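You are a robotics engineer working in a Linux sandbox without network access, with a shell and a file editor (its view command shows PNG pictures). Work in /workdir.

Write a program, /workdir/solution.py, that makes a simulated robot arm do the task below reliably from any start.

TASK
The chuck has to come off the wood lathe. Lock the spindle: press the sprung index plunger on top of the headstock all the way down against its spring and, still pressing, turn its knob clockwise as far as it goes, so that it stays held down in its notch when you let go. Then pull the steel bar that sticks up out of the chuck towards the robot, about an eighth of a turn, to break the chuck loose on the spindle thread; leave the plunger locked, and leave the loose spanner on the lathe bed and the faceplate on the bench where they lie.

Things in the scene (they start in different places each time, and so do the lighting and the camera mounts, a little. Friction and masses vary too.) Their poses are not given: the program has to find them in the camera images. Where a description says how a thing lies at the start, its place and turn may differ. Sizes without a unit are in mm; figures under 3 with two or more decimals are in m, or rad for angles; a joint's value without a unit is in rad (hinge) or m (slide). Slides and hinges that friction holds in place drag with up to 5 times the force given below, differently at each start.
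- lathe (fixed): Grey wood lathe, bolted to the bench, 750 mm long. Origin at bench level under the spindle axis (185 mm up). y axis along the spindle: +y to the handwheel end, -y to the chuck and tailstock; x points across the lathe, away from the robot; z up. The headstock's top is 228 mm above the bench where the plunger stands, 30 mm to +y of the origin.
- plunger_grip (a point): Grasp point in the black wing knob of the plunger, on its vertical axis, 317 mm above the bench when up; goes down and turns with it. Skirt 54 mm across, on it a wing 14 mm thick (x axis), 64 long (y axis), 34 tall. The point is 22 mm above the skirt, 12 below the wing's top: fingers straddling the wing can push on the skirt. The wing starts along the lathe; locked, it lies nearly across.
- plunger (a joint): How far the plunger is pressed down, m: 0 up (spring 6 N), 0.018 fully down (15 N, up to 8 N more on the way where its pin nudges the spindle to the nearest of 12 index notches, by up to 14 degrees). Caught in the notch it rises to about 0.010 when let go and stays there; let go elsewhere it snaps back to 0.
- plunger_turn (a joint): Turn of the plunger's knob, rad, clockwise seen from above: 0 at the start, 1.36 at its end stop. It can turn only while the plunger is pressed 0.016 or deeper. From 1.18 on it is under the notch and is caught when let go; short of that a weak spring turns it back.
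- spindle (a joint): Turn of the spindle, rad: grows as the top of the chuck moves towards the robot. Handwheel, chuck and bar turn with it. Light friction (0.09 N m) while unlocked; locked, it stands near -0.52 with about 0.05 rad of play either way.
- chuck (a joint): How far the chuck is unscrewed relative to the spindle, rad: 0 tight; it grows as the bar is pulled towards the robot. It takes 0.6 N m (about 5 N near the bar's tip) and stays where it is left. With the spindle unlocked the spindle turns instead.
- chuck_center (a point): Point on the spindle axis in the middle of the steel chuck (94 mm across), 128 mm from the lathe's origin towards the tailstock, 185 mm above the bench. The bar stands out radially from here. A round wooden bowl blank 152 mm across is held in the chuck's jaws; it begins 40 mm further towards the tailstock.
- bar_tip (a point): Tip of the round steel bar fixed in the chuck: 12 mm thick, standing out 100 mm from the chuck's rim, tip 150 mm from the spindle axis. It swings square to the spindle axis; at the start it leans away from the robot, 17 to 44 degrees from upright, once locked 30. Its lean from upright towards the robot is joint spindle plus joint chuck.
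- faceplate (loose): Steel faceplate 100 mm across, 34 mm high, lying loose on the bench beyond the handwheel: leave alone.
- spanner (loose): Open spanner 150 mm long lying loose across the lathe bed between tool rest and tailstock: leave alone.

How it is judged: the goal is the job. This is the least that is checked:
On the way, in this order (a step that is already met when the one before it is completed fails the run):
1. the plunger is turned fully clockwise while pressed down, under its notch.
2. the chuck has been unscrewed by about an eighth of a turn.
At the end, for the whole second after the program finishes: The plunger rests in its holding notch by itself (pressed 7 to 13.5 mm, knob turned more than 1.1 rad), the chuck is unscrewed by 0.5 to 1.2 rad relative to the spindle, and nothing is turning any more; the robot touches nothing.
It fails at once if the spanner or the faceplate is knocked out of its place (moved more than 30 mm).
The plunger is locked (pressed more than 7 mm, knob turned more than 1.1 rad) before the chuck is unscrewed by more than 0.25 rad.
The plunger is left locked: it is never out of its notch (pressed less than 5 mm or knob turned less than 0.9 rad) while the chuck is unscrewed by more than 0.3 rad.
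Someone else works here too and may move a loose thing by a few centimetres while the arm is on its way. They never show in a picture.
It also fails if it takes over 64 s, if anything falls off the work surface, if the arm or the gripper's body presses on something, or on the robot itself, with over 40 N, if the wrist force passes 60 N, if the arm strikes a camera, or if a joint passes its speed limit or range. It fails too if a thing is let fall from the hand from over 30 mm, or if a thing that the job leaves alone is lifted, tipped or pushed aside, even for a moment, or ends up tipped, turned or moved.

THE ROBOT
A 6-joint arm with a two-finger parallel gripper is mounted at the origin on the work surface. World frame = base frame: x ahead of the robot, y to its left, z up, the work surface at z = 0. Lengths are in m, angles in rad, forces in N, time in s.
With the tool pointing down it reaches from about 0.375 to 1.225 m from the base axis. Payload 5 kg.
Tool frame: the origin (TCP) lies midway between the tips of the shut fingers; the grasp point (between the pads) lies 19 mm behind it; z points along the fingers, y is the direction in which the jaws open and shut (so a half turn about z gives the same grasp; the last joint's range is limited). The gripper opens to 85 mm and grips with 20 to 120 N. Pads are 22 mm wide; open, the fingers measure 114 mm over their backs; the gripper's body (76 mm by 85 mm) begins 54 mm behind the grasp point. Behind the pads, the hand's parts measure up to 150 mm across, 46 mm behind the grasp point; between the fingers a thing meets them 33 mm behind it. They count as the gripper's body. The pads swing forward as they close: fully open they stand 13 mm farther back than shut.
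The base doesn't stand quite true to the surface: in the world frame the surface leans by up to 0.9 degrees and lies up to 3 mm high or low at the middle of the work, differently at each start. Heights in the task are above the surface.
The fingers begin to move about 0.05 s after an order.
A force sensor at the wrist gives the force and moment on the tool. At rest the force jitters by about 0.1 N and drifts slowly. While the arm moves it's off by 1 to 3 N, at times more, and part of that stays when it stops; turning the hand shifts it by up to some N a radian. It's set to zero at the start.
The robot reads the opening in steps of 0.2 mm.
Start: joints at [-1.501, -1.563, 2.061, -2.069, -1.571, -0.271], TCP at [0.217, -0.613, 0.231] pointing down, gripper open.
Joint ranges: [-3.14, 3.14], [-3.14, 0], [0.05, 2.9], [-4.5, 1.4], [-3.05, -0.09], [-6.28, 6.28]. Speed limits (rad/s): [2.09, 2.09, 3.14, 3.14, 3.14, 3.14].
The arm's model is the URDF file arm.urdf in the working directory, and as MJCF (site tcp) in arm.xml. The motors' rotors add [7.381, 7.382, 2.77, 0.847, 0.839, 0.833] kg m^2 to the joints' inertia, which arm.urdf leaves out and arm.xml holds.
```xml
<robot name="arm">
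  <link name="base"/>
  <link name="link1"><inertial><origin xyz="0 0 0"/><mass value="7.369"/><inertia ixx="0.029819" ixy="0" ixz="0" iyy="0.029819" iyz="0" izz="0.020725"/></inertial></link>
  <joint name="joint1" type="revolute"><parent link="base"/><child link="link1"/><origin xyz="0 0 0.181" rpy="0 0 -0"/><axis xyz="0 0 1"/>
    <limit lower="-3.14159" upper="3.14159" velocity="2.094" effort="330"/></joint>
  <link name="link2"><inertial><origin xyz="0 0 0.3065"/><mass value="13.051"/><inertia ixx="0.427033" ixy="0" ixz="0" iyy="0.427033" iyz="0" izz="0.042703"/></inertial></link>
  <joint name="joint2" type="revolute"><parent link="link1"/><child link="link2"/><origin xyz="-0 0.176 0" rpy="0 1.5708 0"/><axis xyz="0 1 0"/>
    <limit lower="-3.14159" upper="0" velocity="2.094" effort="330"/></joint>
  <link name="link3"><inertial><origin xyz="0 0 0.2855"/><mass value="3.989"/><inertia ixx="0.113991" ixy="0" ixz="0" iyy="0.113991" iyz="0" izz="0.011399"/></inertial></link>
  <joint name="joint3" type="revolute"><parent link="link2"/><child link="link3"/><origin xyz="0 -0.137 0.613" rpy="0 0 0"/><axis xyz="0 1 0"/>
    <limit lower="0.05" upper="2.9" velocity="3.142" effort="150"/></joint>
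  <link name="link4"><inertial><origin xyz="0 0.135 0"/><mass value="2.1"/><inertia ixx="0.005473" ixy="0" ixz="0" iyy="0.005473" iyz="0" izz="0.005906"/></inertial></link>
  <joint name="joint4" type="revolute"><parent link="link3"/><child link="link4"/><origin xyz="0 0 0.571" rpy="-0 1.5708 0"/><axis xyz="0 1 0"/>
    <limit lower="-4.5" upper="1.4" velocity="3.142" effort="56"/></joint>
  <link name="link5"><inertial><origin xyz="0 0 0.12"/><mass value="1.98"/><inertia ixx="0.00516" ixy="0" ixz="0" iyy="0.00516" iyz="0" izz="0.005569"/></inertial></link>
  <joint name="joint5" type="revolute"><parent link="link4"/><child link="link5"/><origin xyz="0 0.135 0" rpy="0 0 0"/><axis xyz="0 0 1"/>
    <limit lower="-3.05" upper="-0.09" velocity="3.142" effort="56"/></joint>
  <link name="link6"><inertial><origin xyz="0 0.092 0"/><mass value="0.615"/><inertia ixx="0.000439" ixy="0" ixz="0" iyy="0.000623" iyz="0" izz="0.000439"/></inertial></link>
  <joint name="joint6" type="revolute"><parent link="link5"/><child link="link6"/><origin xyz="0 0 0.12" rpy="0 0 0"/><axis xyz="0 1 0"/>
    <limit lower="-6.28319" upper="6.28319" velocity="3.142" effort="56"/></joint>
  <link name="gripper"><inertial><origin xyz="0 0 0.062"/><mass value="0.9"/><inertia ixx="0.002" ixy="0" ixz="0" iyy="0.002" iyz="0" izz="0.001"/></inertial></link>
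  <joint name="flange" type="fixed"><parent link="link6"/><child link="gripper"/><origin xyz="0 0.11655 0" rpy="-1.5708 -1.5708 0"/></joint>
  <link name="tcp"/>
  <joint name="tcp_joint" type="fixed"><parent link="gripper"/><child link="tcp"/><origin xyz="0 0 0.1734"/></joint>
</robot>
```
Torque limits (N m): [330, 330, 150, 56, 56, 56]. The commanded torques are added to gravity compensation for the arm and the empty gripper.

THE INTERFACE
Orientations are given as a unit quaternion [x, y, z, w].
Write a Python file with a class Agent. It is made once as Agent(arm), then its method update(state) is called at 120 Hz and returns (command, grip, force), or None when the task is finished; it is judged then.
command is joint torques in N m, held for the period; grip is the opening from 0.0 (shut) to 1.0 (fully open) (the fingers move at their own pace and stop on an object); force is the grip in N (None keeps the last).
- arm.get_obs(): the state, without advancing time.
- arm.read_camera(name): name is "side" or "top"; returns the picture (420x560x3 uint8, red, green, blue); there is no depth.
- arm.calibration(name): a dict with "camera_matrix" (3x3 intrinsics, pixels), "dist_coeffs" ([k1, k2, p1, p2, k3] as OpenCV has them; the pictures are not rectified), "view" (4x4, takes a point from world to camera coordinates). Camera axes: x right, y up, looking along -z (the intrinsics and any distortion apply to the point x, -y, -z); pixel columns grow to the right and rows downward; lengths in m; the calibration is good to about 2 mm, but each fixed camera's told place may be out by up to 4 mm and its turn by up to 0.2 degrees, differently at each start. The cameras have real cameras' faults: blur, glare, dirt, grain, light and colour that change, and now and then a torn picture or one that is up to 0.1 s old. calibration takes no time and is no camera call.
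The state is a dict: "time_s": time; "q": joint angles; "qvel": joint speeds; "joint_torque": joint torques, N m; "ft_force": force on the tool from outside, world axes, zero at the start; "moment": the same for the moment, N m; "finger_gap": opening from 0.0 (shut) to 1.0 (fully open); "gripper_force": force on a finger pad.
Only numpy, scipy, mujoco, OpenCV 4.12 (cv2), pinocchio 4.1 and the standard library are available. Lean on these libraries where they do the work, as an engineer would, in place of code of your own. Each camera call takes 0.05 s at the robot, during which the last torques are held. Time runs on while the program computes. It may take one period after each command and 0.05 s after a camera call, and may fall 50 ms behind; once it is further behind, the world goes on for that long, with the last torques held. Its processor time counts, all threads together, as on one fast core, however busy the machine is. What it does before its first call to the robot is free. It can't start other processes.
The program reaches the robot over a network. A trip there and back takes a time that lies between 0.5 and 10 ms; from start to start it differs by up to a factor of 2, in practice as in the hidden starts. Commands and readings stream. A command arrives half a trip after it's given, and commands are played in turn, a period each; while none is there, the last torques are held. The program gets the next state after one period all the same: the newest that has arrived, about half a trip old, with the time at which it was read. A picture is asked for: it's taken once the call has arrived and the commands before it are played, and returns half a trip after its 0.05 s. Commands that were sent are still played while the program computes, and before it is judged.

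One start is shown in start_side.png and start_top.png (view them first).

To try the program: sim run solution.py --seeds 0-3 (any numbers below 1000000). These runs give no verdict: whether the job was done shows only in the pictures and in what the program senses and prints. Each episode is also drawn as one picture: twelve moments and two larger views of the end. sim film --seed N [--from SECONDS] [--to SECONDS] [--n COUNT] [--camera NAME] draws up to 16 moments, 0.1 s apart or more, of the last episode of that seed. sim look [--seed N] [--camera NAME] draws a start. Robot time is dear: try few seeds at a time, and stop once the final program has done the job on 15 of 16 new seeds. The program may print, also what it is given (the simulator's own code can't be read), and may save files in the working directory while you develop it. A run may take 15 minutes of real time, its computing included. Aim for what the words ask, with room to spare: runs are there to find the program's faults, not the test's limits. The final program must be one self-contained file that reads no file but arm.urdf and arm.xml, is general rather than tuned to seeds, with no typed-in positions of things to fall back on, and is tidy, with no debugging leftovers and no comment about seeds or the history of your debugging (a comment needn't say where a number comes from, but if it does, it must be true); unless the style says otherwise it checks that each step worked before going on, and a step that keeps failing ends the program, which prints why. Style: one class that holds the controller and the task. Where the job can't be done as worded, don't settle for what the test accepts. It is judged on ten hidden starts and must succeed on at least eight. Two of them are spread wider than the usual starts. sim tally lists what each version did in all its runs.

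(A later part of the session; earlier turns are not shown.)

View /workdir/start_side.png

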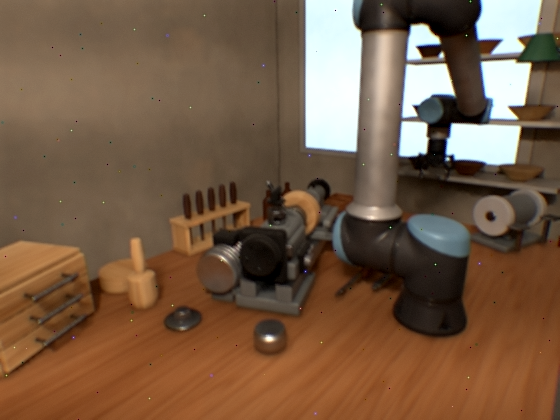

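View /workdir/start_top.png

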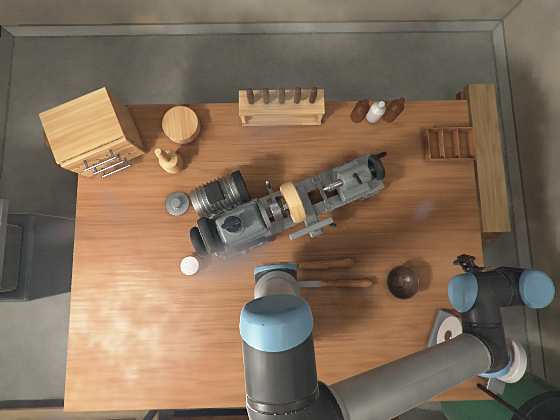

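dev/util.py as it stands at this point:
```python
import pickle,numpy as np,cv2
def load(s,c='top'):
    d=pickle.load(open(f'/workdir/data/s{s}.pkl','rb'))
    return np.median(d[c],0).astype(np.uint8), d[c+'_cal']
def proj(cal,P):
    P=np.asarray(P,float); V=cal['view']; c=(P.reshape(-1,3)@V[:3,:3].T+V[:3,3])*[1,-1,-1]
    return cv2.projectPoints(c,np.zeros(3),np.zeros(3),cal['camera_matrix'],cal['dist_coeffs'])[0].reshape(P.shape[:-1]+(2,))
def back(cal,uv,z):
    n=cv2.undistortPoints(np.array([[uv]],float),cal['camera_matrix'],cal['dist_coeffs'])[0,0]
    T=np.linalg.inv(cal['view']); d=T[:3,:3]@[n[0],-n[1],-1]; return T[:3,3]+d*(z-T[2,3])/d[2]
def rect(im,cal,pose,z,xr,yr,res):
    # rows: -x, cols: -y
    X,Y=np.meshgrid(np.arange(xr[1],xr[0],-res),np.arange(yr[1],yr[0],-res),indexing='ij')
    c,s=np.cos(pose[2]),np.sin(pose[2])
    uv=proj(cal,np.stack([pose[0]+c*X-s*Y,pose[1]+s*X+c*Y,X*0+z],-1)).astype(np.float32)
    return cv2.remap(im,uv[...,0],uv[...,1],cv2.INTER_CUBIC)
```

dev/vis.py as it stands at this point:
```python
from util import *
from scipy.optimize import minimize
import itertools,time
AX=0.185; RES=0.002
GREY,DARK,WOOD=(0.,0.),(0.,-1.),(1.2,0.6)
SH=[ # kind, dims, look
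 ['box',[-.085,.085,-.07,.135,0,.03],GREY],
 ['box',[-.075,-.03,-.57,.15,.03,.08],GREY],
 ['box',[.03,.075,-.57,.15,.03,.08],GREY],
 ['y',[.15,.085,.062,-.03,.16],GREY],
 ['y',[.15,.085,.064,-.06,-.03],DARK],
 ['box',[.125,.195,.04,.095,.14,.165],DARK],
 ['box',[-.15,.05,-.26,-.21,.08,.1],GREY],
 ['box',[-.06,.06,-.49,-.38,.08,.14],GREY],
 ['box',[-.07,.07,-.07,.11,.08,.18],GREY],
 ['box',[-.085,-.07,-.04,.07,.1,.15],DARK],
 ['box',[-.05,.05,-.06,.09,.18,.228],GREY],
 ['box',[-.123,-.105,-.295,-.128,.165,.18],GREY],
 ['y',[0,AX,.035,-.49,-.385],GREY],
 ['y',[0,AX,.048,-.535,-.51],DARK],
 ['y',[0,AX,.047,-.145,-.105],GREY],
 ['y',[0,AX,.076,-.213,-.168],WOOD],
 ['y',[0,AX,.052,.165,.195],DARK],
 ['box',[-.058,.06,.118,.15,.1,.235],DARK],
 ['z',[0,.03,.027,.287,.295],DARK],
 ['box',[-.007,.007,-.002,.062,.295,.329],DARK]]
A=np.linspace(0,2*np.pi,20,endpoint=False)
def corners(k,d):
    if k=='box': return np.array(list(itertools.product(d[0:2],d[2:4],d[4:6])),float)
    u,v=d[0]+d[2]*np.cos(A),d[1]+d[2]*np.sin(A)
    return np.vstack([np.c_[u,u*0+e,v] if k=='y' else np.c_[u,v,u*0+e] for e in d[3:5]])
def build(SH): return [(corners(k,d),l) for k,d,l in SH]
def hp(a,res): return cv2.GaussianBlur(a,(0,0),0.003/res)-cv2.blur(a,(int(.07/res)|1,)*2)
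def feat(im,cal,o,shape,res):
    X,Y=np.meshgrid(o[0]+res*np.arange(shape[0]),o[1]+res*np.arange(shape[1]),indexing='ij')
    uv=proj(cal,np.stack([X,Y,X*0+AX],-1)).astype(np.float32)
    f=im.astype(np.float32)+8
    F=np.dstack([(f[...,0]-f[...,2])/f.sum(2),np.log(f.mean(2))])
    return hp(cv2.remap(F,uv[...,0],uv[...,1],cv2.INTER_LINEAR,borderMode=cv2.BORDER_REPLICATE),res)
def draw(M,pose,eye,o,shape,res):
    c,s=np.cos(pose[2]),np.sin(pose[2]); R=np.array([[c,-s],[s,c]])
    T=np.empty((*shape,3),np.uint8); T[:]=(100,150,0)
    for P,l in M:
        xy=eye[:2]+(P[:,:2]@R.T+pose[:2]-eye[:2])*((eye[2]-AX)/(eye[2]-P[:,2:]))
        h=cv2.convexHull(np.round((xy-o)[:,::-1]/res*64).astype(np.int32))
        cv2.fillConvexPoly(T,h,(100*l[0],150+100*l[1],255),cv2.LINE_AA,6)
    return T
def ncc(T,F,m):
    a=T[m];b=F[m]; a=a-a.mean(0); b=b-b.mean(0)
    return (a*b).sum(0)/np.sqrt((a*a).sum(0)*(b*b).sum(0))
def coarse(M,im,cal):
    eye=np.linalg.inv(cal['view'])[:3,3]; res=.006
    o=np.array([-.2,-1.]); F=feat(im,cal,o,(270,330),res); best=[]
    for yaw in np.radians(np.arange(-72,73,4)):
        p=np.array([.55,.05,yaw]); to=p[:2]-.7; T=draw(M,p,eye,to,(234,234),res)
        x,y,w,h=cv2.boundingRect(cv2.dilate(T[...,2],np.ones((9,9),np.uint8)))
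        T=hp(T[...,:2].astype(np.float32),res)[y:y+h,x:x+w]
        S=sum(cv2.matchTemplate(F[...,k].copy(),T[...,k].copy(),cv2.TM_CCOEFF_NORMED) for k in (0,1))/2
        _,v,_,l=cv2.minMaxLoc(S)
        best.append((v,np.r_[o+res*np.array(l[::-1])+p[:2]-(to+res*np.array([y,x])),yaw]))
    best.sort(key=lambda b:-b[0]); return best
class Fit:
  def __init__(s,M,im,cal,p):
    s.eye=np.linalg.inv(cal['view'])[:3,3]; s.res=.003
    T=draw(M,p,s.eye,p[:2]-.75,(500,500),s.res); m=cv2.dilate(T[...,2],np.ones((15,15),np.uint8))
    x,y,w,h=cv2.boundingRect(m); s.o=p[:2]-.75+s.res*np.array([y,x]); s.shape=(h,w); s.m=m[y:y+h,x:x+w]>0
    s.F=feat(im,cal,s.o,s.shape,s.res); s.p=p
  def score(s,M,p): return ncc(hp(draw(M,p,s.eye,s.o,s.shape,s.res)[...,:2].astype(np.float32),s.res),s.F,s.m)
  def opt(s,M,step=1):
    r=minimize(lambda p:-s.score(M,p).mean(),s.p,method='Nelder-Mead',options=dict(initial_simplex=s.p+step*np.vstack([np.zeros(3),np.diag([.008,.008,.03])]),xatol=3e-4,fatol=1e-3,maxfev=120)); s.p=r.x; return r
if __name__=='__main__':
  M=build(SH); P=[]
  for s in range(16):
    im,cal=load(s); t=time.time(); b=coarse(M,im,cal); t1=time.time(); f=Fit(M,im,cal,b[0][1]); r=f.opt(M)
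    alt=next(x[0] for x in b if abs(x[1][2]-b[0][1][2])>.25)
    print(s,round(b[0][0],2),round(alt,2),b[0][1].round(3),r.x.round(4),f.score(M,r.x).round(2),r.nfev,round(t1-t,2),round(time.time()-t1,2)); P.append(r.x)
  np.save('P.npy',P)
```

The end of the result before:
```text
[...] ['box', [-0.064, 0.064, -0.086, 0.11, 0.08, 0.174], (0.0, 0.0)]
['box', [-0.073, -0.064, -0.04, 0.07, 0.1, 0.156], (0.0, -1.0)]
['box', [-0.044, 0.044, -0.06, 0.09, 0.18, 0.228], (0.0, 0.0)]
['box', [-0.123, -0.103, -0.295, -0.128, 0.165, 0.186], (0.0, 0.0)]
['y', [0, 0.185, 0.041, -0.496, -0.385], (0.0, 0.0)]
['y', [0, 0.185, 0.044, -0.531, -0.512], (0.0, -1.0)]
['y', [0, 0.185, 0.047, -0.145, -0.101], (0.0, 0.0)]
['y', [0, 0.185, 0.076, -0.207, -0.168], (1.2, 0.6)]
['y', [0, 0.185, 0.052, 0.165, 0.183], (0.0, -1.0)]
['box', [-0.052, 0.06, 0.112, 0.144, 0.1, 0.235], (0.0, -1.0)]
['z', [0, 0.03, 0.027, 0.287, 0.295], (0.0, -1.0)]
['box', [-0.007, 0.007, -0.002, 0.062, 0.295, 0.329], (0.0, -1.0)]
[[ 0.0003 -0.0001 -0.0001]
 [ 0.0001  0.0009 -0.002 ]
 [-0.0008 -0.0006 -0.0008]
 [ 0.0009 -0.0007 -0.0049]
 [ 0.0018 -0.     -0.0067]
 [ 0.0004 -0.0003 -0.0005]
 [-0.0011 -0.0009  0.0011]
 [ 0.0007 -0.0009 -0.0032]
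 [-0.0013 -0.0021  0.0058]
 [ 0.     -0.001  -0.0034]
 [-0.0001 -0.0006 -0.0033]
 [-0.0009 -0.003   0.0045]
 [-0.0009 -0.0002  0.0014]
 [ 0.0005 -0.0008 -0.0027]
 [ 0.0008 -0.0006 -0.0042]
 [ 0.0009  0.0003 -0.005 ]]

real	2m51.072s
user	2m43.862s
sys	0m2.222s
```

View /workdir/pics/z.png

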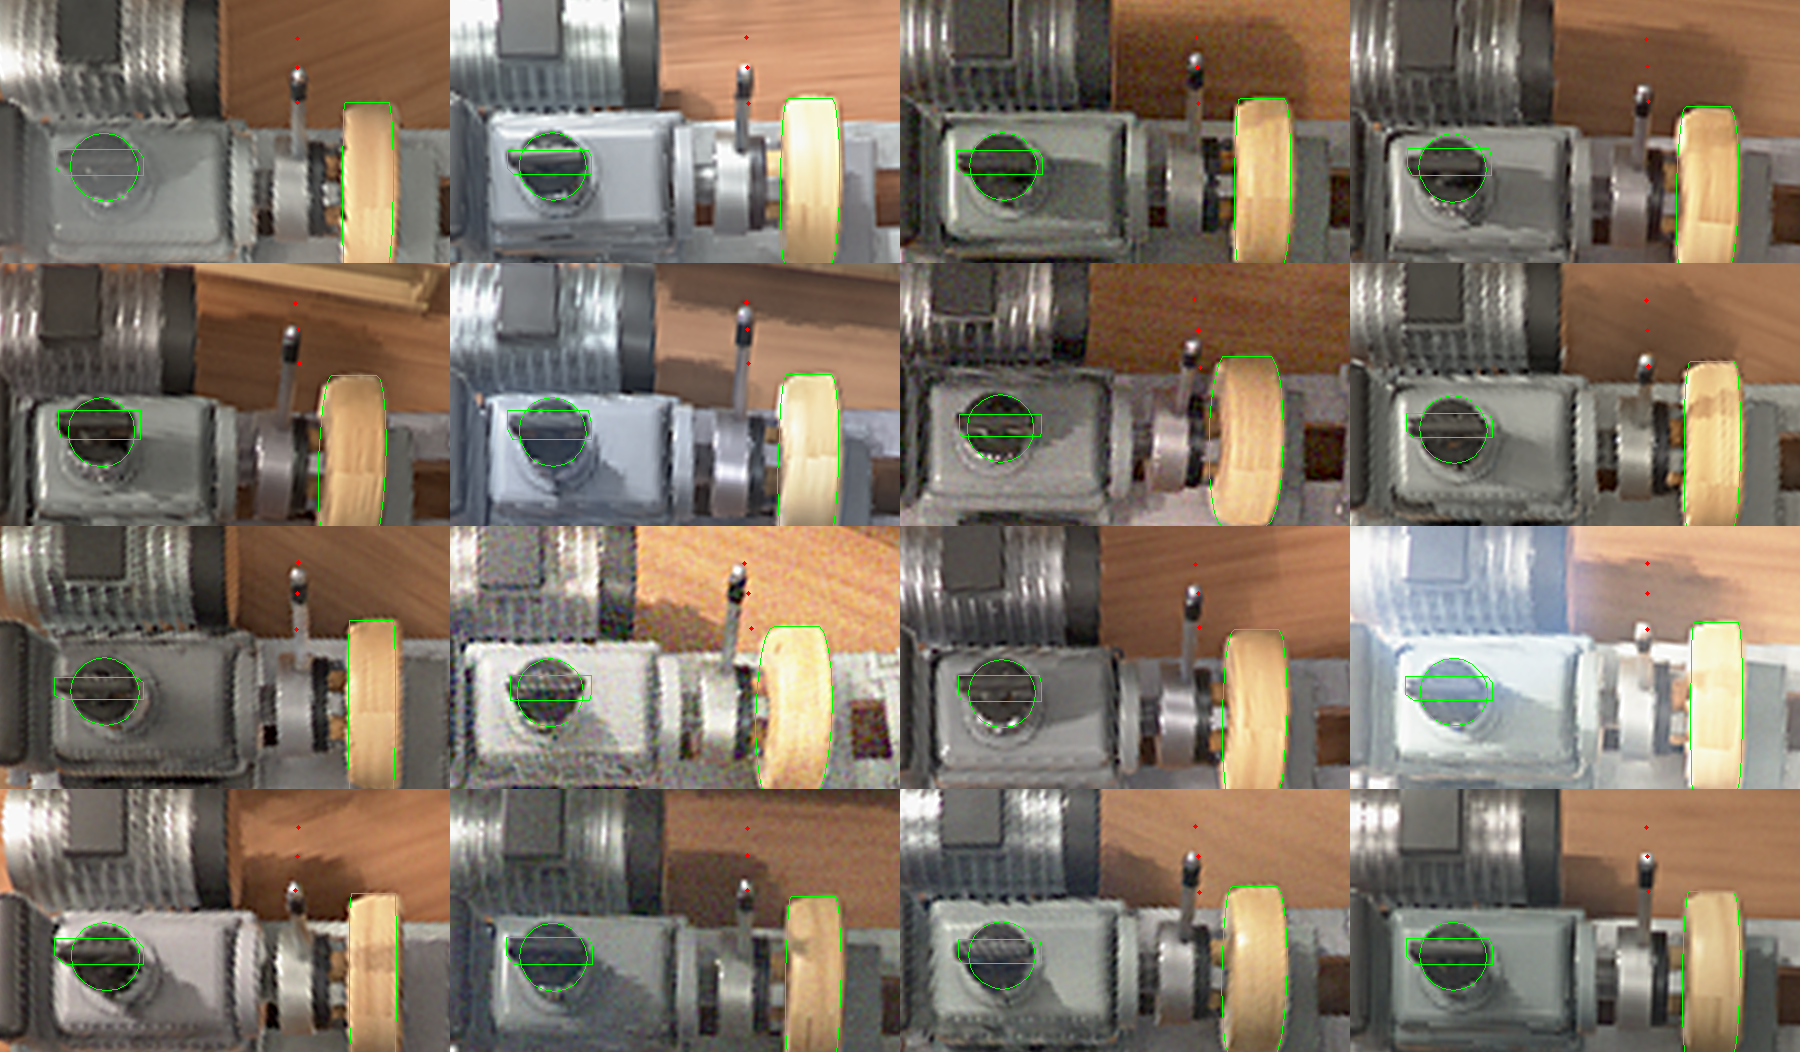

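```bash
cd /workdir; cat > solution.py <<'E'
"""Lock a wood lathe's spindle with its index plunger, then break the chuck loose with its bar.

The lathe is found by fitting a model of its shape to the top picture. Its pose is then
refined by touch on the plunger's knob, and the bar is reached from that refined pose.
"""
import itertools

import cv2
import mujoco
import numpy as np
from scipy.optimize import minimize
from scipy.spatial.transform import Rotation

DT = 1 / 120
EX, EY, EZ = np.eye(3)

# Gripper (m, N).
STROKE = 0.085
PAD_DEPTH = 0.019           # grasp point behind the TCP
APPROACH_GAP = 0.048
STRADDLE_GAP = 0.022        # clear of the wing, with the fingertips still over the skirt
GRIP_FORCE = 80.0

# Lathe, in its own frame (m, rad).
AXIS_Z = 0.185
SKIRT = np.array([0.0, 0.030, 0.295])       # middle of the skirt's top, plunger up
CHUCK = np.array([0.0, -0.128, AXIS_Z])
WING_THICKNESS = 0.014
BAR_THICKNESS = 0.012
BAR_GRASP_RADIUS = 0.130
PLUNGER_TRAVEL = 0.018
KNOB_STOP = 1.36
LOCKED_LEAN = -0.52
SPINDLE_PLAY = 0.05
UNSCREW = np.pi / 4

# The lathe's shape as seen from above, in drawing order. A look is (warmth, brightness)
# relative to the bench. "box": x, y and z ranges. "y" or "z": a cylinder along that axis,
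# given as its centre in the other two coordinates, its radius and its two ends.
BENCH, GREY, DARK, WOOD = (100, 150), (0, 150), (0, 50), (120, 210)
LATHE_PARTS = [
    ("box", (-0.091, 0.091, -0.054, 0.141, 0.000, 0.030), GREY),    # foot
    ("box", (-0.069, -0.034, -0.552, 0.144, 0.030, 0.098), GREY),   # near rail
    ("box", (0.034, 0.069, -0.552, 0.144, 0.030, 0.098), GREY),     # far rail
    ("y", (0.144, 0.083, 0.062, -0.030, 0.154), GREY),              # motor
    ("y", (0.144, 0.091, 0.064, -0.048, -0.020), DARK),             # fan cover
    ("box", (0.125, 0.187, 0.034, 0.091, 0.140, 0.159), DARK),      # terminal box
    ("box", (-0.142, 0.050, -0.260, -0.210, 0.080, 0.094), GREY),   # tool rest base
    ("box", (-0.054, 0.054, -0.490, -0.380, 0.080, 0.140), GREY),   # tailstock base
    ("box", (-0.064, 0.064, -0.086, 0.110, 0.080, 0.174), GREY),    # headstock
    ("box", (-0.073, -0.064, -0.040, 0.070, 0.100, 0.156), DARK),   # switch panel
    ("box", (-0.044, 0.044, -0.060, 0.090, 0.180, 0.228), GREY),    # headstock top
    ("box", (-0.123, -0.103, -0.295, -0.128, 0.165, 0.186), GREY),  # tool rest
    ("y", (0.0, AXIS_Z, 0.041, -0.496, -0.385), GREY),              # tailstock
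    ("y", (0.0, AXIS_Z, 0.044, -0.531, -0.512), DARK),              # tailstock wheel
    ("y", (0.0, AXIS_Z, 0.047, -0.145, -0.101), GREY),              # chuck
    ("y", (0.0, AXIS_Z, 0.076, -0.207, -0.168), WOOD),              # bowl blank
    ("y", (0.0, AXIS_Z, 0.052, 0.165, 0.183), DARK),                # handwheel
    ("box", (-0.052, 0.060, 0.112, 0.144, 0.100, 0.235), DARK),     # belt cover
    ("z", (0.0, 0.030, 0.027, 0.287, 0.295), DARK),                 # knob skirt
    ("box", (-0.007, 0.007, -0.002, 0.062, 0.295, 0.329), DARK),    # knob wing
]
MIN_MATCH = 0.35            # least correlation between model and picture

# Control.
KP, KD, KI = 400.0, 36.0, 1200.0    # joint servo, per unit of inertia
ADMITTANCE = 0.0012         # m/s of yield per N of force error
YIELD_SPEED = 0.012
FORCE_LIMIT = 52.0
TRAVEL_Z = 0.44             # TCP height that clears the whole lathe
ATTEMPTS = 3
TIME_LIMIT = 62.0


class Agent:
    """Servo, vision and task. Task steps are generators that yield one command per period;
    a step that finds it has not worked raises RuntimeError with the reason."""

    def __init__(self, arm):
        cv2.setNumThreads(1)
        self.arm = arm
        self.model = mujoco.MjModel.from_xml_path("arm.xml")
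        self.model.opt.gravity[:] = 0       # the robot compensates gravity itself
        self.data = mujoco.MjData(self.model)
        self.parts = [(self.vertices(kind, size), look) for kind, size, look in LATHE_PARTS]
        self.state = None
        self.gap = STROKE
        self.wrench = np.zeros(6)           # filtered force and moment
        self.wrench_zero = np.zeros(6)
        self.origin = self.axes = None      # the lathe's frame
        self.program = self.run()

    def update(self, state):
        self.state = state
        self.wrench += 0.25 * (np.r_[state["ft_force"], state["moment"]] - self.wrench)
        self.tcp, self.tcp_rot, _ = self.kinematics(state["q"])
        if state["time_s"] > TIME_LIMIT:
            print("Stopped: out of time.")
            return None
        torque = next(self.program, None)
        return None if torque is None else (torque, self.gap / STROKE, GRIP_FORCE)

    # ------------------------------------------------------------------ task

    def run(self):
        self.home = self.tcp.copy(), self.tcp_rot.copy()
        self.reset_servo()
        for step in (self.find_lathe, self.lock_spindle, self.loosen_chuck):
            for attempt in range(ATTEMPTS):
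                try:
                    yield from step(attempt)
                    break
                except RuntimeError as reason:
                    print(f"{step.__name__}, attempt {attempt + 1}: {reason}")
                    if step != self.find_lathe:
                        yield from self.withdraw()
            else:
                print(f"Stopped: {step.__name__} keeps failing.")
                return
        print("Done: the spindle is locked and the chuck is loose.")

    def find_lathe(self, attempt):
        """Look at the lathe, with the arm at rest on gravity compensation meanwhile."""
        yield np.zeros(6)
        frames = [self.arm.read_camera("top") for _ in range(5 + 2 * attempt)]
        pose, match = self.fit_lathe(np.median(frames, axis=0), self.arm.calibration("top"))
        yield np.zeros(6)
        self.reset_servo()
        if match < MIN_MATCH:
            raise RuntimeError(f"no lathe in the picture (match {match:.2f})")
        self.origin = np.r_[pose[:2], 0.0]
        self.axes = self.turned(EZ, pose[2])
        print(f"Lathe at {pose[:2].round(4)}, heading {pose[2]:.3f}, match {match:.2f}.")

    def lock_spindle(self, attempt):
        skirt = self.origin + self.axes @ SKIRT
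        rot = self.hand_rotation(0.0)
        yield from self.travel(skirt + 0.055 * EZ, rot)
        yield from self.set_gap(APPROACH_GAP)
        yield from self.approach(skirt + 0.013 * EZ)
        yield from self.grasp(WING_THICKNESS)
        yield from self.set_gap(STRADDLE_GAP)
        top = yield from self.touch_down(0.025)
        yield from self.grasp(WING_THICKNESS, keep_zero=True)
        yield from self.press_plunger(top)
        before = self.tcp.copy(), self.tcp_rot[:, 1].copy()
        yield from self.turn_knob(top)
        after = self.tcp.copy(), self.tcp_rot[:, 1].copy()
        yield from self.check_notch(top)

        # The plunger's axis lies in the jaws' mid-plane both before and after the turn.
        centre = np.linalg.solve([n[:2] for _, n in (before, after)],
                                 [n[:2] @ p[:2] for p, n in (before, after)])
        shift = np.r_[centre, top] - skirt
        self.origin = self.origin + shift
        print(f"Touch corrects the lathe's place by {(1000 * shift).round(1)} mm.")
        yield from self.withdraw()

    def press_plunger(self, top):
        """Push until the plunger bottoms; the push grows only while the plunger is held up."""
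        push = 27.0
        for _ in range(round(7.0 / DT)):
            yield self.servo(soft=np.eye(3), want=push * EZ)
            depth = top - self.tcp[2]
            if self.force[2] > push - 5.0:
                if depth > PLUNGER_TRAVEL - 0.0015:
                    print(f"Plunger pressed {1000 * depth:.1f} mm with {self.force[2]:.0f} N.")
                    return
                push = min(push + 12.0 * DT, FORCE_LIMIT - 4.0)
        raise RuntimeError(f"the plunger went down only {1000 * depth:.1f} mm")

    def turn_knob(self, top):
        """Turn clockwise up to the end stop, pressing all the while."""
        start, zero = self.rot, self.wrench[5]
        pressing = dict(soft=np.eye(3), want=24.0 * EZ)

        def at_stop():
            return self.wrench[5] - zero > 0.8

        stopped = False
        for angle, duration in ((KNOB_STOP - 0.10, 2.8), (KNOB_STOP + 0.12, 1.6)):
            if not stopped:
                stopped = yield from self.move(self.pos, self.turned(EZ, -angle) @ start,
                                               duration, until=at_stop, **pressing)
        yield from self.hold(0.2, **pressing)
        turn = -Rotation.from_matrix(self.tcp_rot @ start.T).as_rotvec()[2]
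        print(f"Knob turned {turn:.2f} rad, {1000 * (top - self.tcp[2]):.1f} mm down.")
        if not stopped or turn < KNOB_STOP - 0.10:
            raise RuntimeError("the knob did not reach its end stop")
        yield from self.move(self.pos, self.turned(EZ, 0.02) @ self.tcp_rot, 0.3, **pressing)

    def check_notch(self, top):
        """Let the plunger rise, leave it to itself, and feel how far down it has stayed."""
        yield from self.hold(1.6, soft=np.eye(3), want=4.0 * EZ)
        yield from self.set_gap(STRADDLE_GAP)
        yield from self.move(np.r_[self.pos[:2], top + 0.003], self.rot, 0.7)
        depth = top - (yield from self.touch_down(0.020))
        print(f"Let go, the plunger rests {1000 * depth:.1f} mm down.")
        if not 0.007 < depth < 0.0135:
            raise RuntimeError("the plunger is not in its notch")

    def loosen_chuck(self, attempt):
        if attempt == 0:
            self.lean = LOCKED_LEAN
        pos, rot = self.bar_pose(self.lean)
        yield from self.travel(pos - 0.065 * rot[:, 2], rot)
        yield from self.set_gap(APPROACH_GAP)
        yield from self.approach(pos)
        yield from self.grasp(BAR_THICKNESS)

        # Hand and bar swing together; the hand yields along the bar and along the spindle.
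        start, goal = self.lean, LOCKED_LEAN + SPINDLE_PLAY + UNSCREW
        offset = self.pos - pos
        torques = []
        for s in self.ramp(1.0 + 4.0 * abs(goal - start)):
            lean = start + s * (goal - start)
            swing = self.turned(self.axes[:, 1], start - lean)
            centre = self.origin + self.axes @ CHUCK
            jaw = swing @ rot[:, 1]
            yield self.servo(centre + swing @ (pos + offset - centre), swing @ rot,
                             soft=np.eye(3) - np.outer(jaw, jaw))
            self.lean = self.measured_lean()
            self.check_force()
            if abs(self.opening - BAR_THICKNESS) > 0.006:
                raise RuntimeError("the bar slipped out of the jaws")
            torques.append(abs(self.force @ jaw) * BAR_GRASP_RADIUS)
        yield from self.hold(0.6, soft=np.eye(3))
        self.lean = self.measured_lean()
        unscrewed = self.lean - LOCKED_LEAN - SPINDLE_PLAY
        print(f"Chuck unscrewed {unscrewed:.2f} rad against {np.median(torques):.1f} N m.")
        if abs(unscrewed - UNSCREW) > 0.15:
            raise RuntimeError("the bar did not come far enough")
        yield from self.withdraw()

    def hand_rotation(self, lean):
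        """Fingers towards the spindle axis from a lean, jaws across the lathe."""
        down = np.column_stack([EY, EX, -EZ])
        return self.axes @ self.turned(EY, -lean) @ down

    def bar_pose(self, lean):
        rot = self.hand_rotation(lean)
        return self.origin + self.axes @ CHUCK - (BAR_GRASP_RADIUS - PAD_DEPTH) * rot[:, 2], rot

    def measured_lean(self):
        pads = self.tcp - PAD_DEPTH * self.tcp_rot[:, 2]
        x, _, z = self.axes.T @ (pads - self.origin) - CHUCK
        return np.arctan2(-x, z)

    # ---------------------------------------------------------------- skills

    def travel(self, pos, rot):
        """Rise clear of the lathe, swing round the base, and come down to a pose."""
        if self.pos[2] < TRAVEL_Z - 0.01:
            yield from self.move(np.r_[self.pos[:2], TRAVEL_Z], self.rot,
                                 0.4 + 4.0 * (TRAVEL_Z - self.pos[2]))
        above = np.r_[pos[:2], TRAVEL_Z]
        start = self.q_ref.copy()
        guess = start.copy()
        guess[0] += np.arctan2(pos[1], pos[0]) - np.arctan2(self.pos[1], self.pos[0])
        facing = self.kinematics(guess)[1]
        guess[5] -= Rotation.from_matrix(rot @ facing.T).as_rotvec()[2]
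        goal = self.inverse_kinematics(above, rot, guess, 40)
        if np.linalg.norm(self.kinematics(goal)[0] - above) > 0.001:
            raise RuntimeError("the place is out of reach")
        self.gap = APPROACH_GAP
        for s in self.ramp(0.7 + 1.1 * np.abs(goal - start).max()):
            yield self.servo(*self.kinematics(start + s * (goal - start))[:2])
        yield from self.move(pos, rot, 0.4 + 5.0 * abs(TRAVEL_Z - pos[2]))

    def approach(self, pos):
        """Move in slowly, giving up if the fingers land on something."""
        yield from self.tare()
        if (yield from self.move(pos, self.rot, 1.6, until=lambda: np.linalg.norm(self.force) > 12.0)):
            raise RuntimeError("the fingers met something on the way in")

    def grasp(self, thickness, keep_zero=False):
        """Close slowly, letting the hand centre itself on the thing between the jaws."""
        if not keep_zero:
            yield from self.tare()
        soft = np.outer(self.rot[:, 1], self.rot[:, 1])
        while self.gap > thickness - 0.003:
            if abs(self.force @ self.rot[:, 1]) < 6.0:
                self.gap -= 0.025 * DT
            yield self.servo(soft=soft)
        self.gap = 0.0
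        yield from self.hold(0.5, soft=soft)
        if abs(self.opening - thickness) > 0.004:
            raise RuntimeError(f"the jaws closed to {1000 * self.opening:.1f} mm, "
                               f"not {1000 * thickness:.0f} mm")

    def touch_down(self, reach):
        """Lower the fingertips until they touch; returns the TCP's height there."""
        yield from self.tare()
        speed = 0.010
        for _ in range(round(reach / speed / DT)):
            yield self.servo(self.pos - speed * DT * EZ)
            if self.force[2] > 4.0:
                return self.tcp[2]
        raise RuntimeError("the fingertips did not find the knob's skirt")

    def withdraw(self):
        """Unload the hand, let go, and back away along the fingers."""
        if self.gap < STRADDLE_GAP:
            yield from self.hold(0.3, soft=np.eye(3))
        yield from self.set_gap(APPROACH_GAP)
        yield from self.move(self.pos - 0.08 * self.rot[:, 2], self.rot, 0.9)

    def set_gap(self, gap):
        self.gap = gap
        for _ in range(round(1.0 / DT)):
            if abs(self.opening - gap) < 0.003:
                break
            yield self.servo()

    def tare(self):
        yield from self.hold(0.25)
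        self.wrench_zero = self.wrench.copy()

    def hold(self, duration, **compliance):
        for _ in range(round(duration / DT)):
            yield self.servo(**compliance)

    def move(self, pos, rot, duration, until=None, **compliance):
        """Move the TCP in a straight line; returns whether `until` stopped it."""
        pos0, rot0 = self.pos, self.rot
        turn = Rotation.from_matrix(rot @ rot0.T).as_rotvec()
        for s in self.ramp(duration):
            yield self.servo(pos0 + s * (pos - pos0), self.turned(turn, s) @ rot0, **compliance)
            if until and until():
                return True
        return False

    def check_force(self):
        if np.linalg.norm(self.force) > FORCE_LIMIT:
            raise RuntimeError("the force on the hand is too high")

    @property
    def force(self):
        return (self.wrench - self.wrench_zero)[:3]

    @property
    def opening(self):
        return self.state["finger_gap"] * STROKE

    @staticmethod
    def ramp(duration):
        """Minimum-jerk progress from 0 to 1, one value per period."""
        t = np.linspace(0, 1, round(duration / DT) + 1)[1:]
        return t ** 3 * (10 - 15 * t + 6 * t ** 2)

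    @staticmethod
    def turned(axis, angle):
        return Rotation.from_rotvec(axis * angle).as_matrix()

    # ----------------------------------------------------------------- servo

    def reset_servo(self):
        self.q_ref = np.array(self.state["q"])
        self.pos, self.rot, _ = self.kinematics(self.q_ref)
        self.give = np.zeros(3)             # how far the hand has yielded to forces
        self.qd_ref = np.zeros(6)
        self.integral = np.zeros(6)

    def servo(self, pos=None, rot=None, soft=None, want=0.0):
        """One period of computed-torque tracking of a TCP pose (by default the last one).

        Within the directions that `soft` projects on, the hand yields until the force on it
        is `want`. The yield is left out of the feed-forward, which keeps stiff contacts stable.
        """
        if soft is None and self.give.any():
            raise AssertionError
        return None

    def kinematics(self, q):
        """TCP position, rotation and Jacobian."""
        self.data.qpos[:] = q
        mujoco.mj_kinematics(self.model, self.data)
        mujoco.mj_comPos(self.model, self.data)
        jacobian = np.zeros((6, 6))
        mujoco.mj_jacSite(self.model, self.data, jacobian[:3], jacobian[3:], 0)
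        return self.data.site_xpos[0].copy(), self.data.site_xmat[0].reshape(3, 3).copy(), jacobian

    def inverse_kinematics(self, pos, rot, q, iterations):
        for _ in range(iterations):
            p, r, jacobian = self.kinematics(q)
            error = np.r_[pos - p, Rotation.from_matrix(rot @ r.T).as_rotvec()]
            step = np.linalg.solve(jacobian, error)
            q = q + step / max(1.0, np.abs(step).max() / 0.2)
        return q

    # ---------------------------------------------------------------- vision

    def fit_lathe(self, picture, calibration):
        """The lathe's (x, y, heading) and how well the model matches the picture there.

        Picture and model are compared on a level grid at the spindle's height, as the camera
        sees it: rows run along x and columns along y from a corner, `cell` apart.
        """
        eye = np.linalg.inv(calibration["view"])[:3, 3]
        rgb = picture.astype(np.float32) + 8
        looks = np.dstack([(rgb[..., 0] - rgb[..., 2]) / rgb.sum(2), np.log(rgb.mean(2))])

        # Coarse: slide the model, drawn at each heading, over all that the arm can reach.
        cell, corner = 0.006, np.array([-0.2, -1.0])
        seen = self.rectify(looks, calibration, corner, (270, 330), cell)
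        candidates = []
        for heading in np.radians(np.arange(-72, 73, 4)):
            pose = np.array([0.6, 0.0, heading])
            window, mask = self.window(pose, eye, cell)
            drawn = self.band_pass(self.draw(pose, eye, window, mask.shape, cell)[..., :2], cell)
            match = sum(cv2.matchTemplate(a, b, cv2.TM_CCOEFF_NORMED)
                        for a, b in zip(cv2.split(seen), cv2.split(drawn)))
            _, best, _, (column, row) = cv2.minMaxLoc(match)
            pose[:2] += corner + cell * np.array([row, column]) - window
            candidates.append((best, pose))
        candidates.sort(key=lambda candidate: -candidate[0])

        # Fine: optimise the pose, with the model redrawn in its true perspective.
        pose, cell = candidates[0][1], 0.003
        window, mask = self.window(pose, eye, cell)
        seen = self.rectify(looks, calibration, window, mask.shape, cell)[mask]

        def mismatch(pose):
            drawn = self.band_pass(self.draw(pose, eye, window, mask.shape, cell)[..., :2], cell)[mask]
            return -np.mean([np.corrcoef(drawn[:, k], seen[:, k])[0, 1] for k in (0, 1)])

        simplex = pose + np.vstack([np.zeros(3), np.diag([0.008, 0.008, 0.03])])
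        fit = minimize(mismatch, pose, method="Nelder-Mead",
                       options=dict(initial_simplex=simplex, xatol=3e-4, fatol=1e-3, maxfev=120))
        return fit.x, -fit.fun

    def rectify(self, image, calibration, corner, shape, cell):
        """The image's band-passed content on the grid."""
        world_from_cell = np.array([[0, cell, corner[0]], [cell, 0, corner[1]],
                                    [0, 0, AXIS_Z], [0, 0, 1]])
        ray_from_cell = np.diag([1, -1, -1]) @ calibration["view"][:3] @ world_from_cell
        maps = cv2.initUndistortRectifyMap(calibration["camera_matrix"], calibration["dist_coeffs"],
                                           np.linalg.inv(ray_from_cell), np.eye(3),
                                           shape[::-1], cv2.CV_32FC1)
        return self.band_pass(cv2.remap(image, *maps, cv2.INTER_LINEAR,
                                        borderMode=cv2.BORDER_REPLICATE), cell)

    def draw(self, pose, eye, corner, shape, cell):
        """The model on the grid: warmth, brightness and silhouette."""
        canvas = np.full((*shape, 3), (*BENCH, 0), np.uint8)
        rot = self.turned(EZ, pose[2])[:2, :2]
        for points, look in self.parts:
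            scale = (eye[2] - AXIS_Z) / (eye[2] - points[:, 2:])
            xy = eye[:2] + scale * (points[:, :2] @ rot.T + pose[:2] - eye[:2])
            outline = cv2.convexHull(np.round(64 * (xy - corner)[:, ::-1] / cell).astype(np.int32))
            cv2.fillConvexPoly(canvas, outline, (*look, 255), cv2.LINE_AA, shift=6)
        return canvas

    def window(self, pose, eye, cell):
        """Corner and mask of the patch of grid that holds the lathe and a rim of bench."""
        corner, size = pose[:2] - 0.75, round(1.5 / cell)
        silhouette = self.draw(pose, eye, corner, (size, size), cell)[..., 2]
        mask = cv2.dilate(silhouette, np.ones((round(0.048 / cell) | 1,) * 2, np.uint8))
        column, row, width, height = cv2.boundingRect(mask)
        return (corner + cell * np.array([row, column]),
                mask[row:row + height, column:column + width] > 0)

    @staticmethod
    def band_pass(image, cell):
        """Remove grain and uneven lighting."""
        image = image.astype(np.float32)
        return cv2.GaussianBlur(image, (0, 0), 0.003 / cell) - cv2.blur(image, (int(0.07 / cell) | 1,) * 2)

    @staticmethod
    def vertices(kind, size):
        if kind == "box":
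            return np.array(list(itertools.product(size[0:2], size[2:4], size[4:6])))
        angle = np.linspace(0, 2 * np.pi, 20, endpoint=False)
        ring = np.c_[size[0] + size[2] * np.cos(angle), size[1] + size[2] * np.sin(angle)]
        return np.vstack([np.insert(ring, "xyz".index(kind), end, axis=1) for end in size[3:]])
E
python - <<'E'
s=open('solution.py').read()
a=s.index('    def reset_servo'); b=s.index('    def kinematics')
s=s[:a]+'''    def reset_servo(self):
        self.q_ref = np.array(self.state["q"])
        self.pos, self.rot, _ = self.kinematics(self.q_ref)
        self.qd_ref = np.zeros(6)
        self.integral = np.zeros(6)

    def servo(self, shift=np.zeros(3), turn=np.zeros(3), soft=np.zeros((3, 3)), want=0.0):
        """Advance the TCP's reference by a shift and a turn; returns the torques that track it.

        Within the directions that `soft` projects on, the hand yields until the force on it
        is `want`. The yield is left out of the feed-forward, which keeps stiff contacts stable.
        """
        give = np.clip(ADMITTANCE * soft @ (self.force - want), -YIELD_SPEED, YIELD_SPEED)
        self.pos = self.pos + shift + give * DT
        self.rot = self.turned(turn, 1.0) @ self.rot
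        self.q_ref = self.inverse_kinematics(self.pos, self.rot, self.q_ref, 2)
        qd_ref = np.linalg.solve(self.kinematics(self.q_ref)[2], np.r_[shift, turn] / DT)
        qdd_ref = np.clip((qd_ref - self.qd_ref) / DT, -6.0, 6.0)
        self.qd_ref = qd_ref

        error = self.q_ref - 2 * DT * qd_ref - self.state["q"]      # reading and command both lag
        self.integral = np.clip(self.integral + KI * DT * error, -8.0, 8.0)
        self.data.qpos[:] = self.state["q"]
        self.data.qvel[:] = qd_ref
        self.data.qacc[:] = qdd_ref + KP * error + KD * (qd_ref - self.state["qvel"]) + self.integral
        mujoco.mj_inverse(self.model, self.data)
        return self.data.qfrc_inverse.copy()

'''+s[b:]
s=s.replace('''        pos0, rot0 = self.pos, self.rot
        turn = Rotation.from_matrix(rot @ rot0.T).as_rotvec()
        for s in self.ramp(duration):
            yield self.servo(pos0 + s * (pos - pos0), self.turned(turn, s) @ rot0, **compliance)
''','''        shift, turn = self.offset_to(pos, rot)
        for step in np.diff(self.ramp(duration)):
            yield self.servo(step * shift, step * turn, **compliance)
''')
s=s.replace('''    def check_force(self):''','''    def offset_to(self, pos, rot):
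        return pos - self.pos, Rotation.from_matrix(rot @ self.rot.T).as_rotvec()

    def check_force(self):''')
s=s.replace("round(duration / DT) + 1)[1:]","round(duration / DT) + 1)")
s=s.replace("yield self.servo(*self.kinematics(start + s * (goal - start))[:2])","yield self.servo(*self.offset_to(*self.kinematics(start + s * (goal - start))[:2]))")
s=s.replace("self.servo(self.pos - speed * DT * EZ)","self.servo(-speed * DT * EZ)")
a=s.index('        start, goal = self.lean'); b=s.index('            self.lean = self.measured_lean()')
s=s[:a]+'''        centre = self.origin + self.axes @ CHUCK
        swing = LOCKED_LEAN + SPINDLE_PLAY + UNSCREW - self.measured_lean()
        torques = []
        for step in swing * np.diff(self.ramp(1.0 + 4.0 * abs(swing))):
            turn, jaw = -step * self.axes[:, 1], self.rot[:, 1]
            yield self.servo(np.cross(turn, self.pos - centre), turn,
                             soft=np.eye(3) - np.outer(jaw, jaw))
'''+s[b:]
s=s.replace("        self.home = self.tcp.copy(), self.tcp_rot.copy()\n","")
s=s.replace("        self.data = mujoco","        self.model.opt.disableflags |= mujoco.mjtDisableBit.mjDSBL_CONSTRAINT\n        self.data = mujoco")
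open('solution.py','w').write(s)
E
cat > dev/wrap.txt <<'E'

import pickle, hashlib, time
Base=Agent
class Agent(Base):
    def __init__(s,arm):
        super().__init__(arm); s.log=[]
    def update(s,st):
        t0=time.process_time(); r=super().update(st); dt=time.process_time()-t0
        g=s.program; names=[]
        while g is not None and hasattr(g,'gi_code'): names.append(g.gi_code.co_name); g=g.gi_yieldfrom
        if r is not None: s.log.append(dict(st,phase='/'.join(names[1:]),tau=r[0],gap=s.gap,pos=s.pos,tcp=s.tcp,qref=s.q_ref,F=s.force,cpu=dt))
        else:
            d={'log':s.log,'origin':s.origin,'axes':s.axes}
            for c in ('top','side'): d[c]=[s.arm.read_camera(c) for _ in range(1)]; d[c+'_cal']=s.arm.calibration(c)
            h=hashlib.md5(np.array(d['top_cal']['view']).tobytes()).hexdigest()[:6]
            pickle.dump(d,open(f'/workdir/data/run_{h}.pkl','wb')); print('log',h)
        return r
E
cat > dev/show.py <<'E'
import pickle,sys,numpy as np,cv2,itertools
d=pickle.load(open(f'/workdir/data/run_{sys.argv[1]}.pkl','rb')); L=d['log']; A=d['axes']
np.set_printoptions(suppress=True,linewidth=200,precision=1)
for ph,g in itertools.groupby(L,lambda l:l['phase']):
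    g=list(g); l=g[-1]; F=np.array([x['F'] for x in g])
    print(f"{l['time_s']:5.1f} {ph:48s} p",A.T@(l['tcp']-d['origin'])*1e3,'err %.1f'%(1e3*max(np.linalg.norm(x['pos']-x['tcp']) for x in g)),'F',A.T@l['F'],'max',np.abs(F@A).max(0),'gap %.1f'%(l['finger_gap']*85))
print('cpu',np.percentile([l['cpu'] for l in L],[50,99,100])*1e3)
t=np.array([l['time_s'] for l in L]); G=lambda f:np.array([f(l) for l in L])
rows=[('F',G(lambda l:A.T@l['F'])),('M',G(lambda l:l['moment']@A)),('err mm',G(lambda l:(l['pos']-l['tcp'])@A*1e3)),('gap',G(lambda l:[l['finger_gap']*85,l['gap']*1e3,l['gripper_force']])),('tau',G(lambda l:l['tau'][:3])),('tau',G(lambda l:l['tau'][3:]))]
W,H=1800,220; im=np.full((H*len(rows),W,3),255,np.uint8)
for i,(n,Y) in enumerate(rows):
    lo,hi=Y.min(),Y.max(); y=lambda v:(i*H+H-8-(v-lo)/(hi-lo)*(H-16))
    for s in range(0,int(t[-1])+1,2): x=int(s/t[-1]*W); cv2.line(im,(x,i*H),(x,i*H+H),(230,)*3); cv2.putText(im,str(s),(x,i*H+H-2),0,.4,(0,0,0))
    cv2.line(im,(0,int(y(0))),(W,int(y(0))),(180,)*3)
    for k in range(3): cv2.polylines(im,[np.c_[t/t[-1]*W,y(Y[:,k])].astype(np.int32)],False,[(0,0,255),(0,160,0),(255,0,0)][k])
    cv2.putText(im,f'{n} {lo:.1f}..{hi:.1f}',(5,i*H+18),0,.6,(0,0,0))
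cv2.imwrite('/workdir/pics/plot.png',im)
E
python - <<'E'
import sys; sys.path.insert(0,'dev')
from util import *; from solution import *; import time
a=Agent(None); P=np.load('dev/P2.npy')
for s in range(16):
    t=time.time(); p,m=a.fit_lathe(*load(s)); print(s,(p-P[s]).round(4),round(m,2),round(time.time()-t,2))
q=np.array([-1.501,-1.563,2.061,-2.069,-1.571,-0.271]); print(a.kinematics(q)[:2])
E
```

```text
0 [ 0.0001  0.0001 -0.0009] 0.58 1.22
1 [ 0.0002  0.     -0.0001] 0.65 1.74
2 [-0.0001  0.0001  0.0013] 0.63 1.18
3 [ 0.0004  0.0001 -0.001 ] 0.62 0.89
4 [-0.0004  0.0001  0.0008] 0.63 1.19
5 [-0.0001 -0.0001  0.0007] 0.61 1.03
6 [-0.0001  0.0003 -0.0002] 0.63 1.01
7 [ 0.0001 -0.     -0.0003] 0.63 1.08
8 [ 0.0002  0.0001 -0.0013] 0.59 0.96
9 [ 0.0001 -0.0001  0.0002] 0.59 1.03
10 [ 0.0002 -0.0001 -0.0007] 0.65 1.12
11 [-0.      0.0002 -0.0001] 0.51 1.22
12 [ 0.0001 -0.0002 -0.0007] 0.56 1.21
13 [-0.     -0.0001  0.0008] 0.58 1.61
14 [ 0.     -0.0002  0.0013] 0.62 1.43
15 [-0.0002 -0.      0.0003] 0.63 1.19
(array([ 0.21720759, -0.6128277 ,  0.23130384]), array([[ 3.34241183e-01, -9.42487557e-01, -1.92947490e-04],
       [-9.42487567e-01, -3.34241143e-01, -2.11280617e-04],
       [ 1.34638363e-04,  2.52469293e-04, -9.99999959e-01]]))
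```

```bash
cd /workdir; cat solution.py dev/wrap.txt > dev/logged.py; sim run dev/logged.py --seeds 2 | tee dev/o.txt; python dev/show.py $(grep -oP 'log \K\w+' dev/o.txt)
```

```text
seed 2: ran (39.08 s, 0.54 s of it while the program computed)
  peaks (forces smoothed over 0.04 s; joint_speed as a share of its limit): {'wrist_N': 25.4, 'joint_speed': 0.56}
  printed:
    Lathe at [0.4662 0.1143], heading 0.051, match 0.62.
    Plunger pressed 17.6 mm with 22 N.
    Knob turned 1.43 rad, 17.6 mm down.
    Let go, the plunger rests 9.7 mm down.
    Touch corrects the lathe's place by [-5.8  1.   0.7] mm.
    Chuck unscrewed 0.79 rad against 0.7 N m.
    Done: the spindle is locked and the chuck is loose.
    log f8821c
seed 2 drawn, picture: /workdir/pics/film_17_2.png
1 run
  0.0 find_lathe                                       p [-280.  -714.   229.8] err 0.0 F [ 0.  0. -0.] max [0. 0. 0.] gap 85.1
  1.8 lock_spindle/travel/move                         p [-279.9 -713.8  439.4] err 5.7 F [-0.1 -0.2 -0.2] max [1.3 1.9 1.3] gap 85.1
  4.1 lock_spindle/travel                              p [  5.5  29.3 439.3] err 12.8 F [-0.   0.2 -0.2] max [2.6 2.8 3.7] gap 48.0
  4.9 lock_spindle/travel/move                         p [  5.8  28.7 349.7] err 3.5 F [-0.4  0.  -0.4] max [2.  1.3 1.4] gap 48.0
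  5.2 lock_spindle/approach/tare/hold                  p [  5.7  28.7 349. ] err 0.3 F [-0.5  0.2 -0.1] max [0.6 0.3 0.3] gap 48.0
  6.8 lock_spindle/approach/move                       p [  5.8  28.7 307.3] err 0.9 F [ 0.1  0.1 -0. ] max [0.7 0.7 0.7] gap 48.0
  7.0 lock_spindle/grasp/tare/hold                     p [  5.7  28.7 307.2] err 0.1 F [0.1 0.1 0.2] max [0.2 0.1 0.2] gap 48.0
  8.8 lock_spindle/grasp                               p [  0.8  28.7 307.4] err 0.4 F [-4.9 -0.3  4. ] max [6.9 0.6 4.3] gap 13.2
  9.3 lock_spindle/grasp/hold                          p [  0.3  28.7 307.8] err 0.8 F [ 0.1 -0.2  4.1] max [4.8 0.5 4.4] gap 12.2
  9.4 lock_spindle/set_gap                             p [ -0.   28.7 307.5] err 0.7 F [ 0.3 -0.   1.6] max [0.4 0.3 4.2] gap 18.2
  9.6 lock_spindle/touch_down/tare/hold                p [ -0.7  28.7 306.8] err 0.8 F [-0.2 -0.3  0. ] max [0.2 0.3 1.3] gap 21.9
 10.9 lock_spindle/touch_down                          p [ -0.1  28.7 295. ] err 0.6 F [-1.   0.2  3.9] max [1.  0.7 3.9] gap 21.9
 11.3 lock_spindle/grasp                               p [ -0.4  28.7 295.3] err 1.1 F [0.6 0.3 4.6] max [4.2 0.7 4.7] gap 13.4
 11.8 lock_spindle/grasp/hold                          p [ -0.4  28.7 294.6] err 1.0 F [1.  0.1 4.8] max [1.3 0.4 4.8] gap 12.9
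 13.3 lock_spindle/press_plunger                       p [  0.   28.8 277.4] err 1.7 F [-3.4  0.6 21.6] max [ 4.1  0.6 21.6] gap 12.9
 17.2 lock_spindle/turn_knob/move                      p [ -1.1  29.9 277.4] err 1.3 F [-0.5  0.2 24.1] max [ 4.4  1.4 25.7] gap 12.9
 17.4 lock_spindle/turn_knob/hold                      p [ -1.1  29.9 277.4] err 0.1 F [ 0.1  0.1 23.9] max [ 0.5  0.3 24.3] gap 12.9
 17.7 lock_spindle/turn_knob/move                      p [ -1.   29.9 277.5] err 0.1 F [-0.  -0.1 24.6] max [ 0.3  0.2 24.8] gap 12.9
 19.3 lock_spindle/check_notch/hold                    p [ -0.9  29.7 285.5] err 2.3 F [-1.2  0.   3. ] max [ 4.2  0.7 24.5] gap 12.9
 19.4 lock_spindle/check_notch/set_gap                 p [ -0.9  29.5 285.5] err 0.5 F [ 0.4 -1.6  1.3] max [1.2 1.8 3.1] gap 18.9
 20.1 lock_spindle/check_notch/move                    p [ -0.6  29.6 297.8] err 0.8 F [ 0.5  0.3 -0.3] max [0.7 1.4 1.2] gap 21.9
 20.3 lock_spindle/check_notch/touch_down/tare/hold    p [ -0.6  29.6 298.1] err 0.2 F [ 0.4  0.3 -0.5] max [0.5 0.4 0.6] gap 21.9
 21.6 lock_spindle/check_notch/touch_down              p [ -0.5  29.6 285.3] err 0.3 F [-0.6  0.4  4. ] max [0.6 0.6 4. ] gap 21.9
 21.9 lock_spindle/withdraw/set_gap                    p [ -0.6  29.6 284.9] err 0.6 F [ 0.2 -0.2  0.5] max [1.2 0.4 4.9] gap 43.8
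 22.8 lock_spindle/withdraw/move                       p [ -0.6  29.6 364.8] err 3.1 F [ 0.1 -0.   1. ] max [1.  1.  1.6] gap 48.0
 23.4 loosen_chuck/travel/move                         p [ -0.7  29.7 438.7] err 3.3 F [ 0.2 -0.   1.2] max [1.1 0.5 1.8] gap 48.0
 25.9 loosen_chuck/travel                              p [  87.5 -128.1  439.4] err 2.5 F [-0.1  0.   0.5] max [1.1 2.  1.5] gap 48.0
 26.8 loosen_chuck/travel/move                         p [  87.4 -128.   338. ] err 3.8 F [-0.2 -0.2  0.4] max [1.5 0.6 2.2] gap 48.0
 27.0 loosen_chuck/approach/tare/hold                  p [  87.5 -128.   337.4] err 0.4 F [-0.5 -0.1  0.7] max [0.5 0.3 0.9] gap 48.0
 28.6 loosen_chuck/approach/move                       p [  55.1 -128.   281.3] err 1.4 F [ 0.5  0.  -0.3] max [0.7 0.9 0.6] gap 48.0
 28.9 loosen_chuck/grasp/tare/hold                     p [  55.1 -128.   281.2] err 0.2 F [0.6 0.  0. ] max [0.6 0.1 0.2] gap 48.0
 30.4 loosen_chuck/grasp                               p [  55.7 -128.1  281.4] err 0.4 F [1.4 0.3 1.8] max [2.3 0.5 1.8] gap 11.2
 30.9 loosen_chuck/grasp/hold                          p [  55.8 -128.1  281.5] err 0.6 F [2.5 0.6 4.4] max [2.7 0.7 4.4] gap 10.0
 35.3 loosen_chuck                                     p [ -34.8 -128.1  290.9] err 0.8 F [3.5 0.3 1.2] max [7.1 1.1 4.5] gap 10.2
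 35.9 loosen_chuck/hold                                p [ -34.6 -128.1  290.9] err 0.7 F [-0.2 -0.2 -0.1] max [3.6 0.6 2. ] gap 10.0
 36.2 loosen_chuck/withdraw/hold                       p [ -34.5 -128.1  290.9] err 0.6 F [-0.9  0.2 -0.4] max [0.9 0.5 1. ] gap 10.0
 36.5 loosen_chuck/withdraw/set_gap                    p [ -34.1 -128.1  291.5] err 0.5 F [-0.9  0.2 -0.3] max [1.8 0.4 4.2] gap 44.3
 37.4 loosen_chuck/withdraw/move                       p [ -59.4 -128.   366.9] err 3.0 F [-0.6  0.7 -0.1] max [0.9 1.3 1.5] gap 48.0
cpu [   1.7    6.3 1252. ]
```

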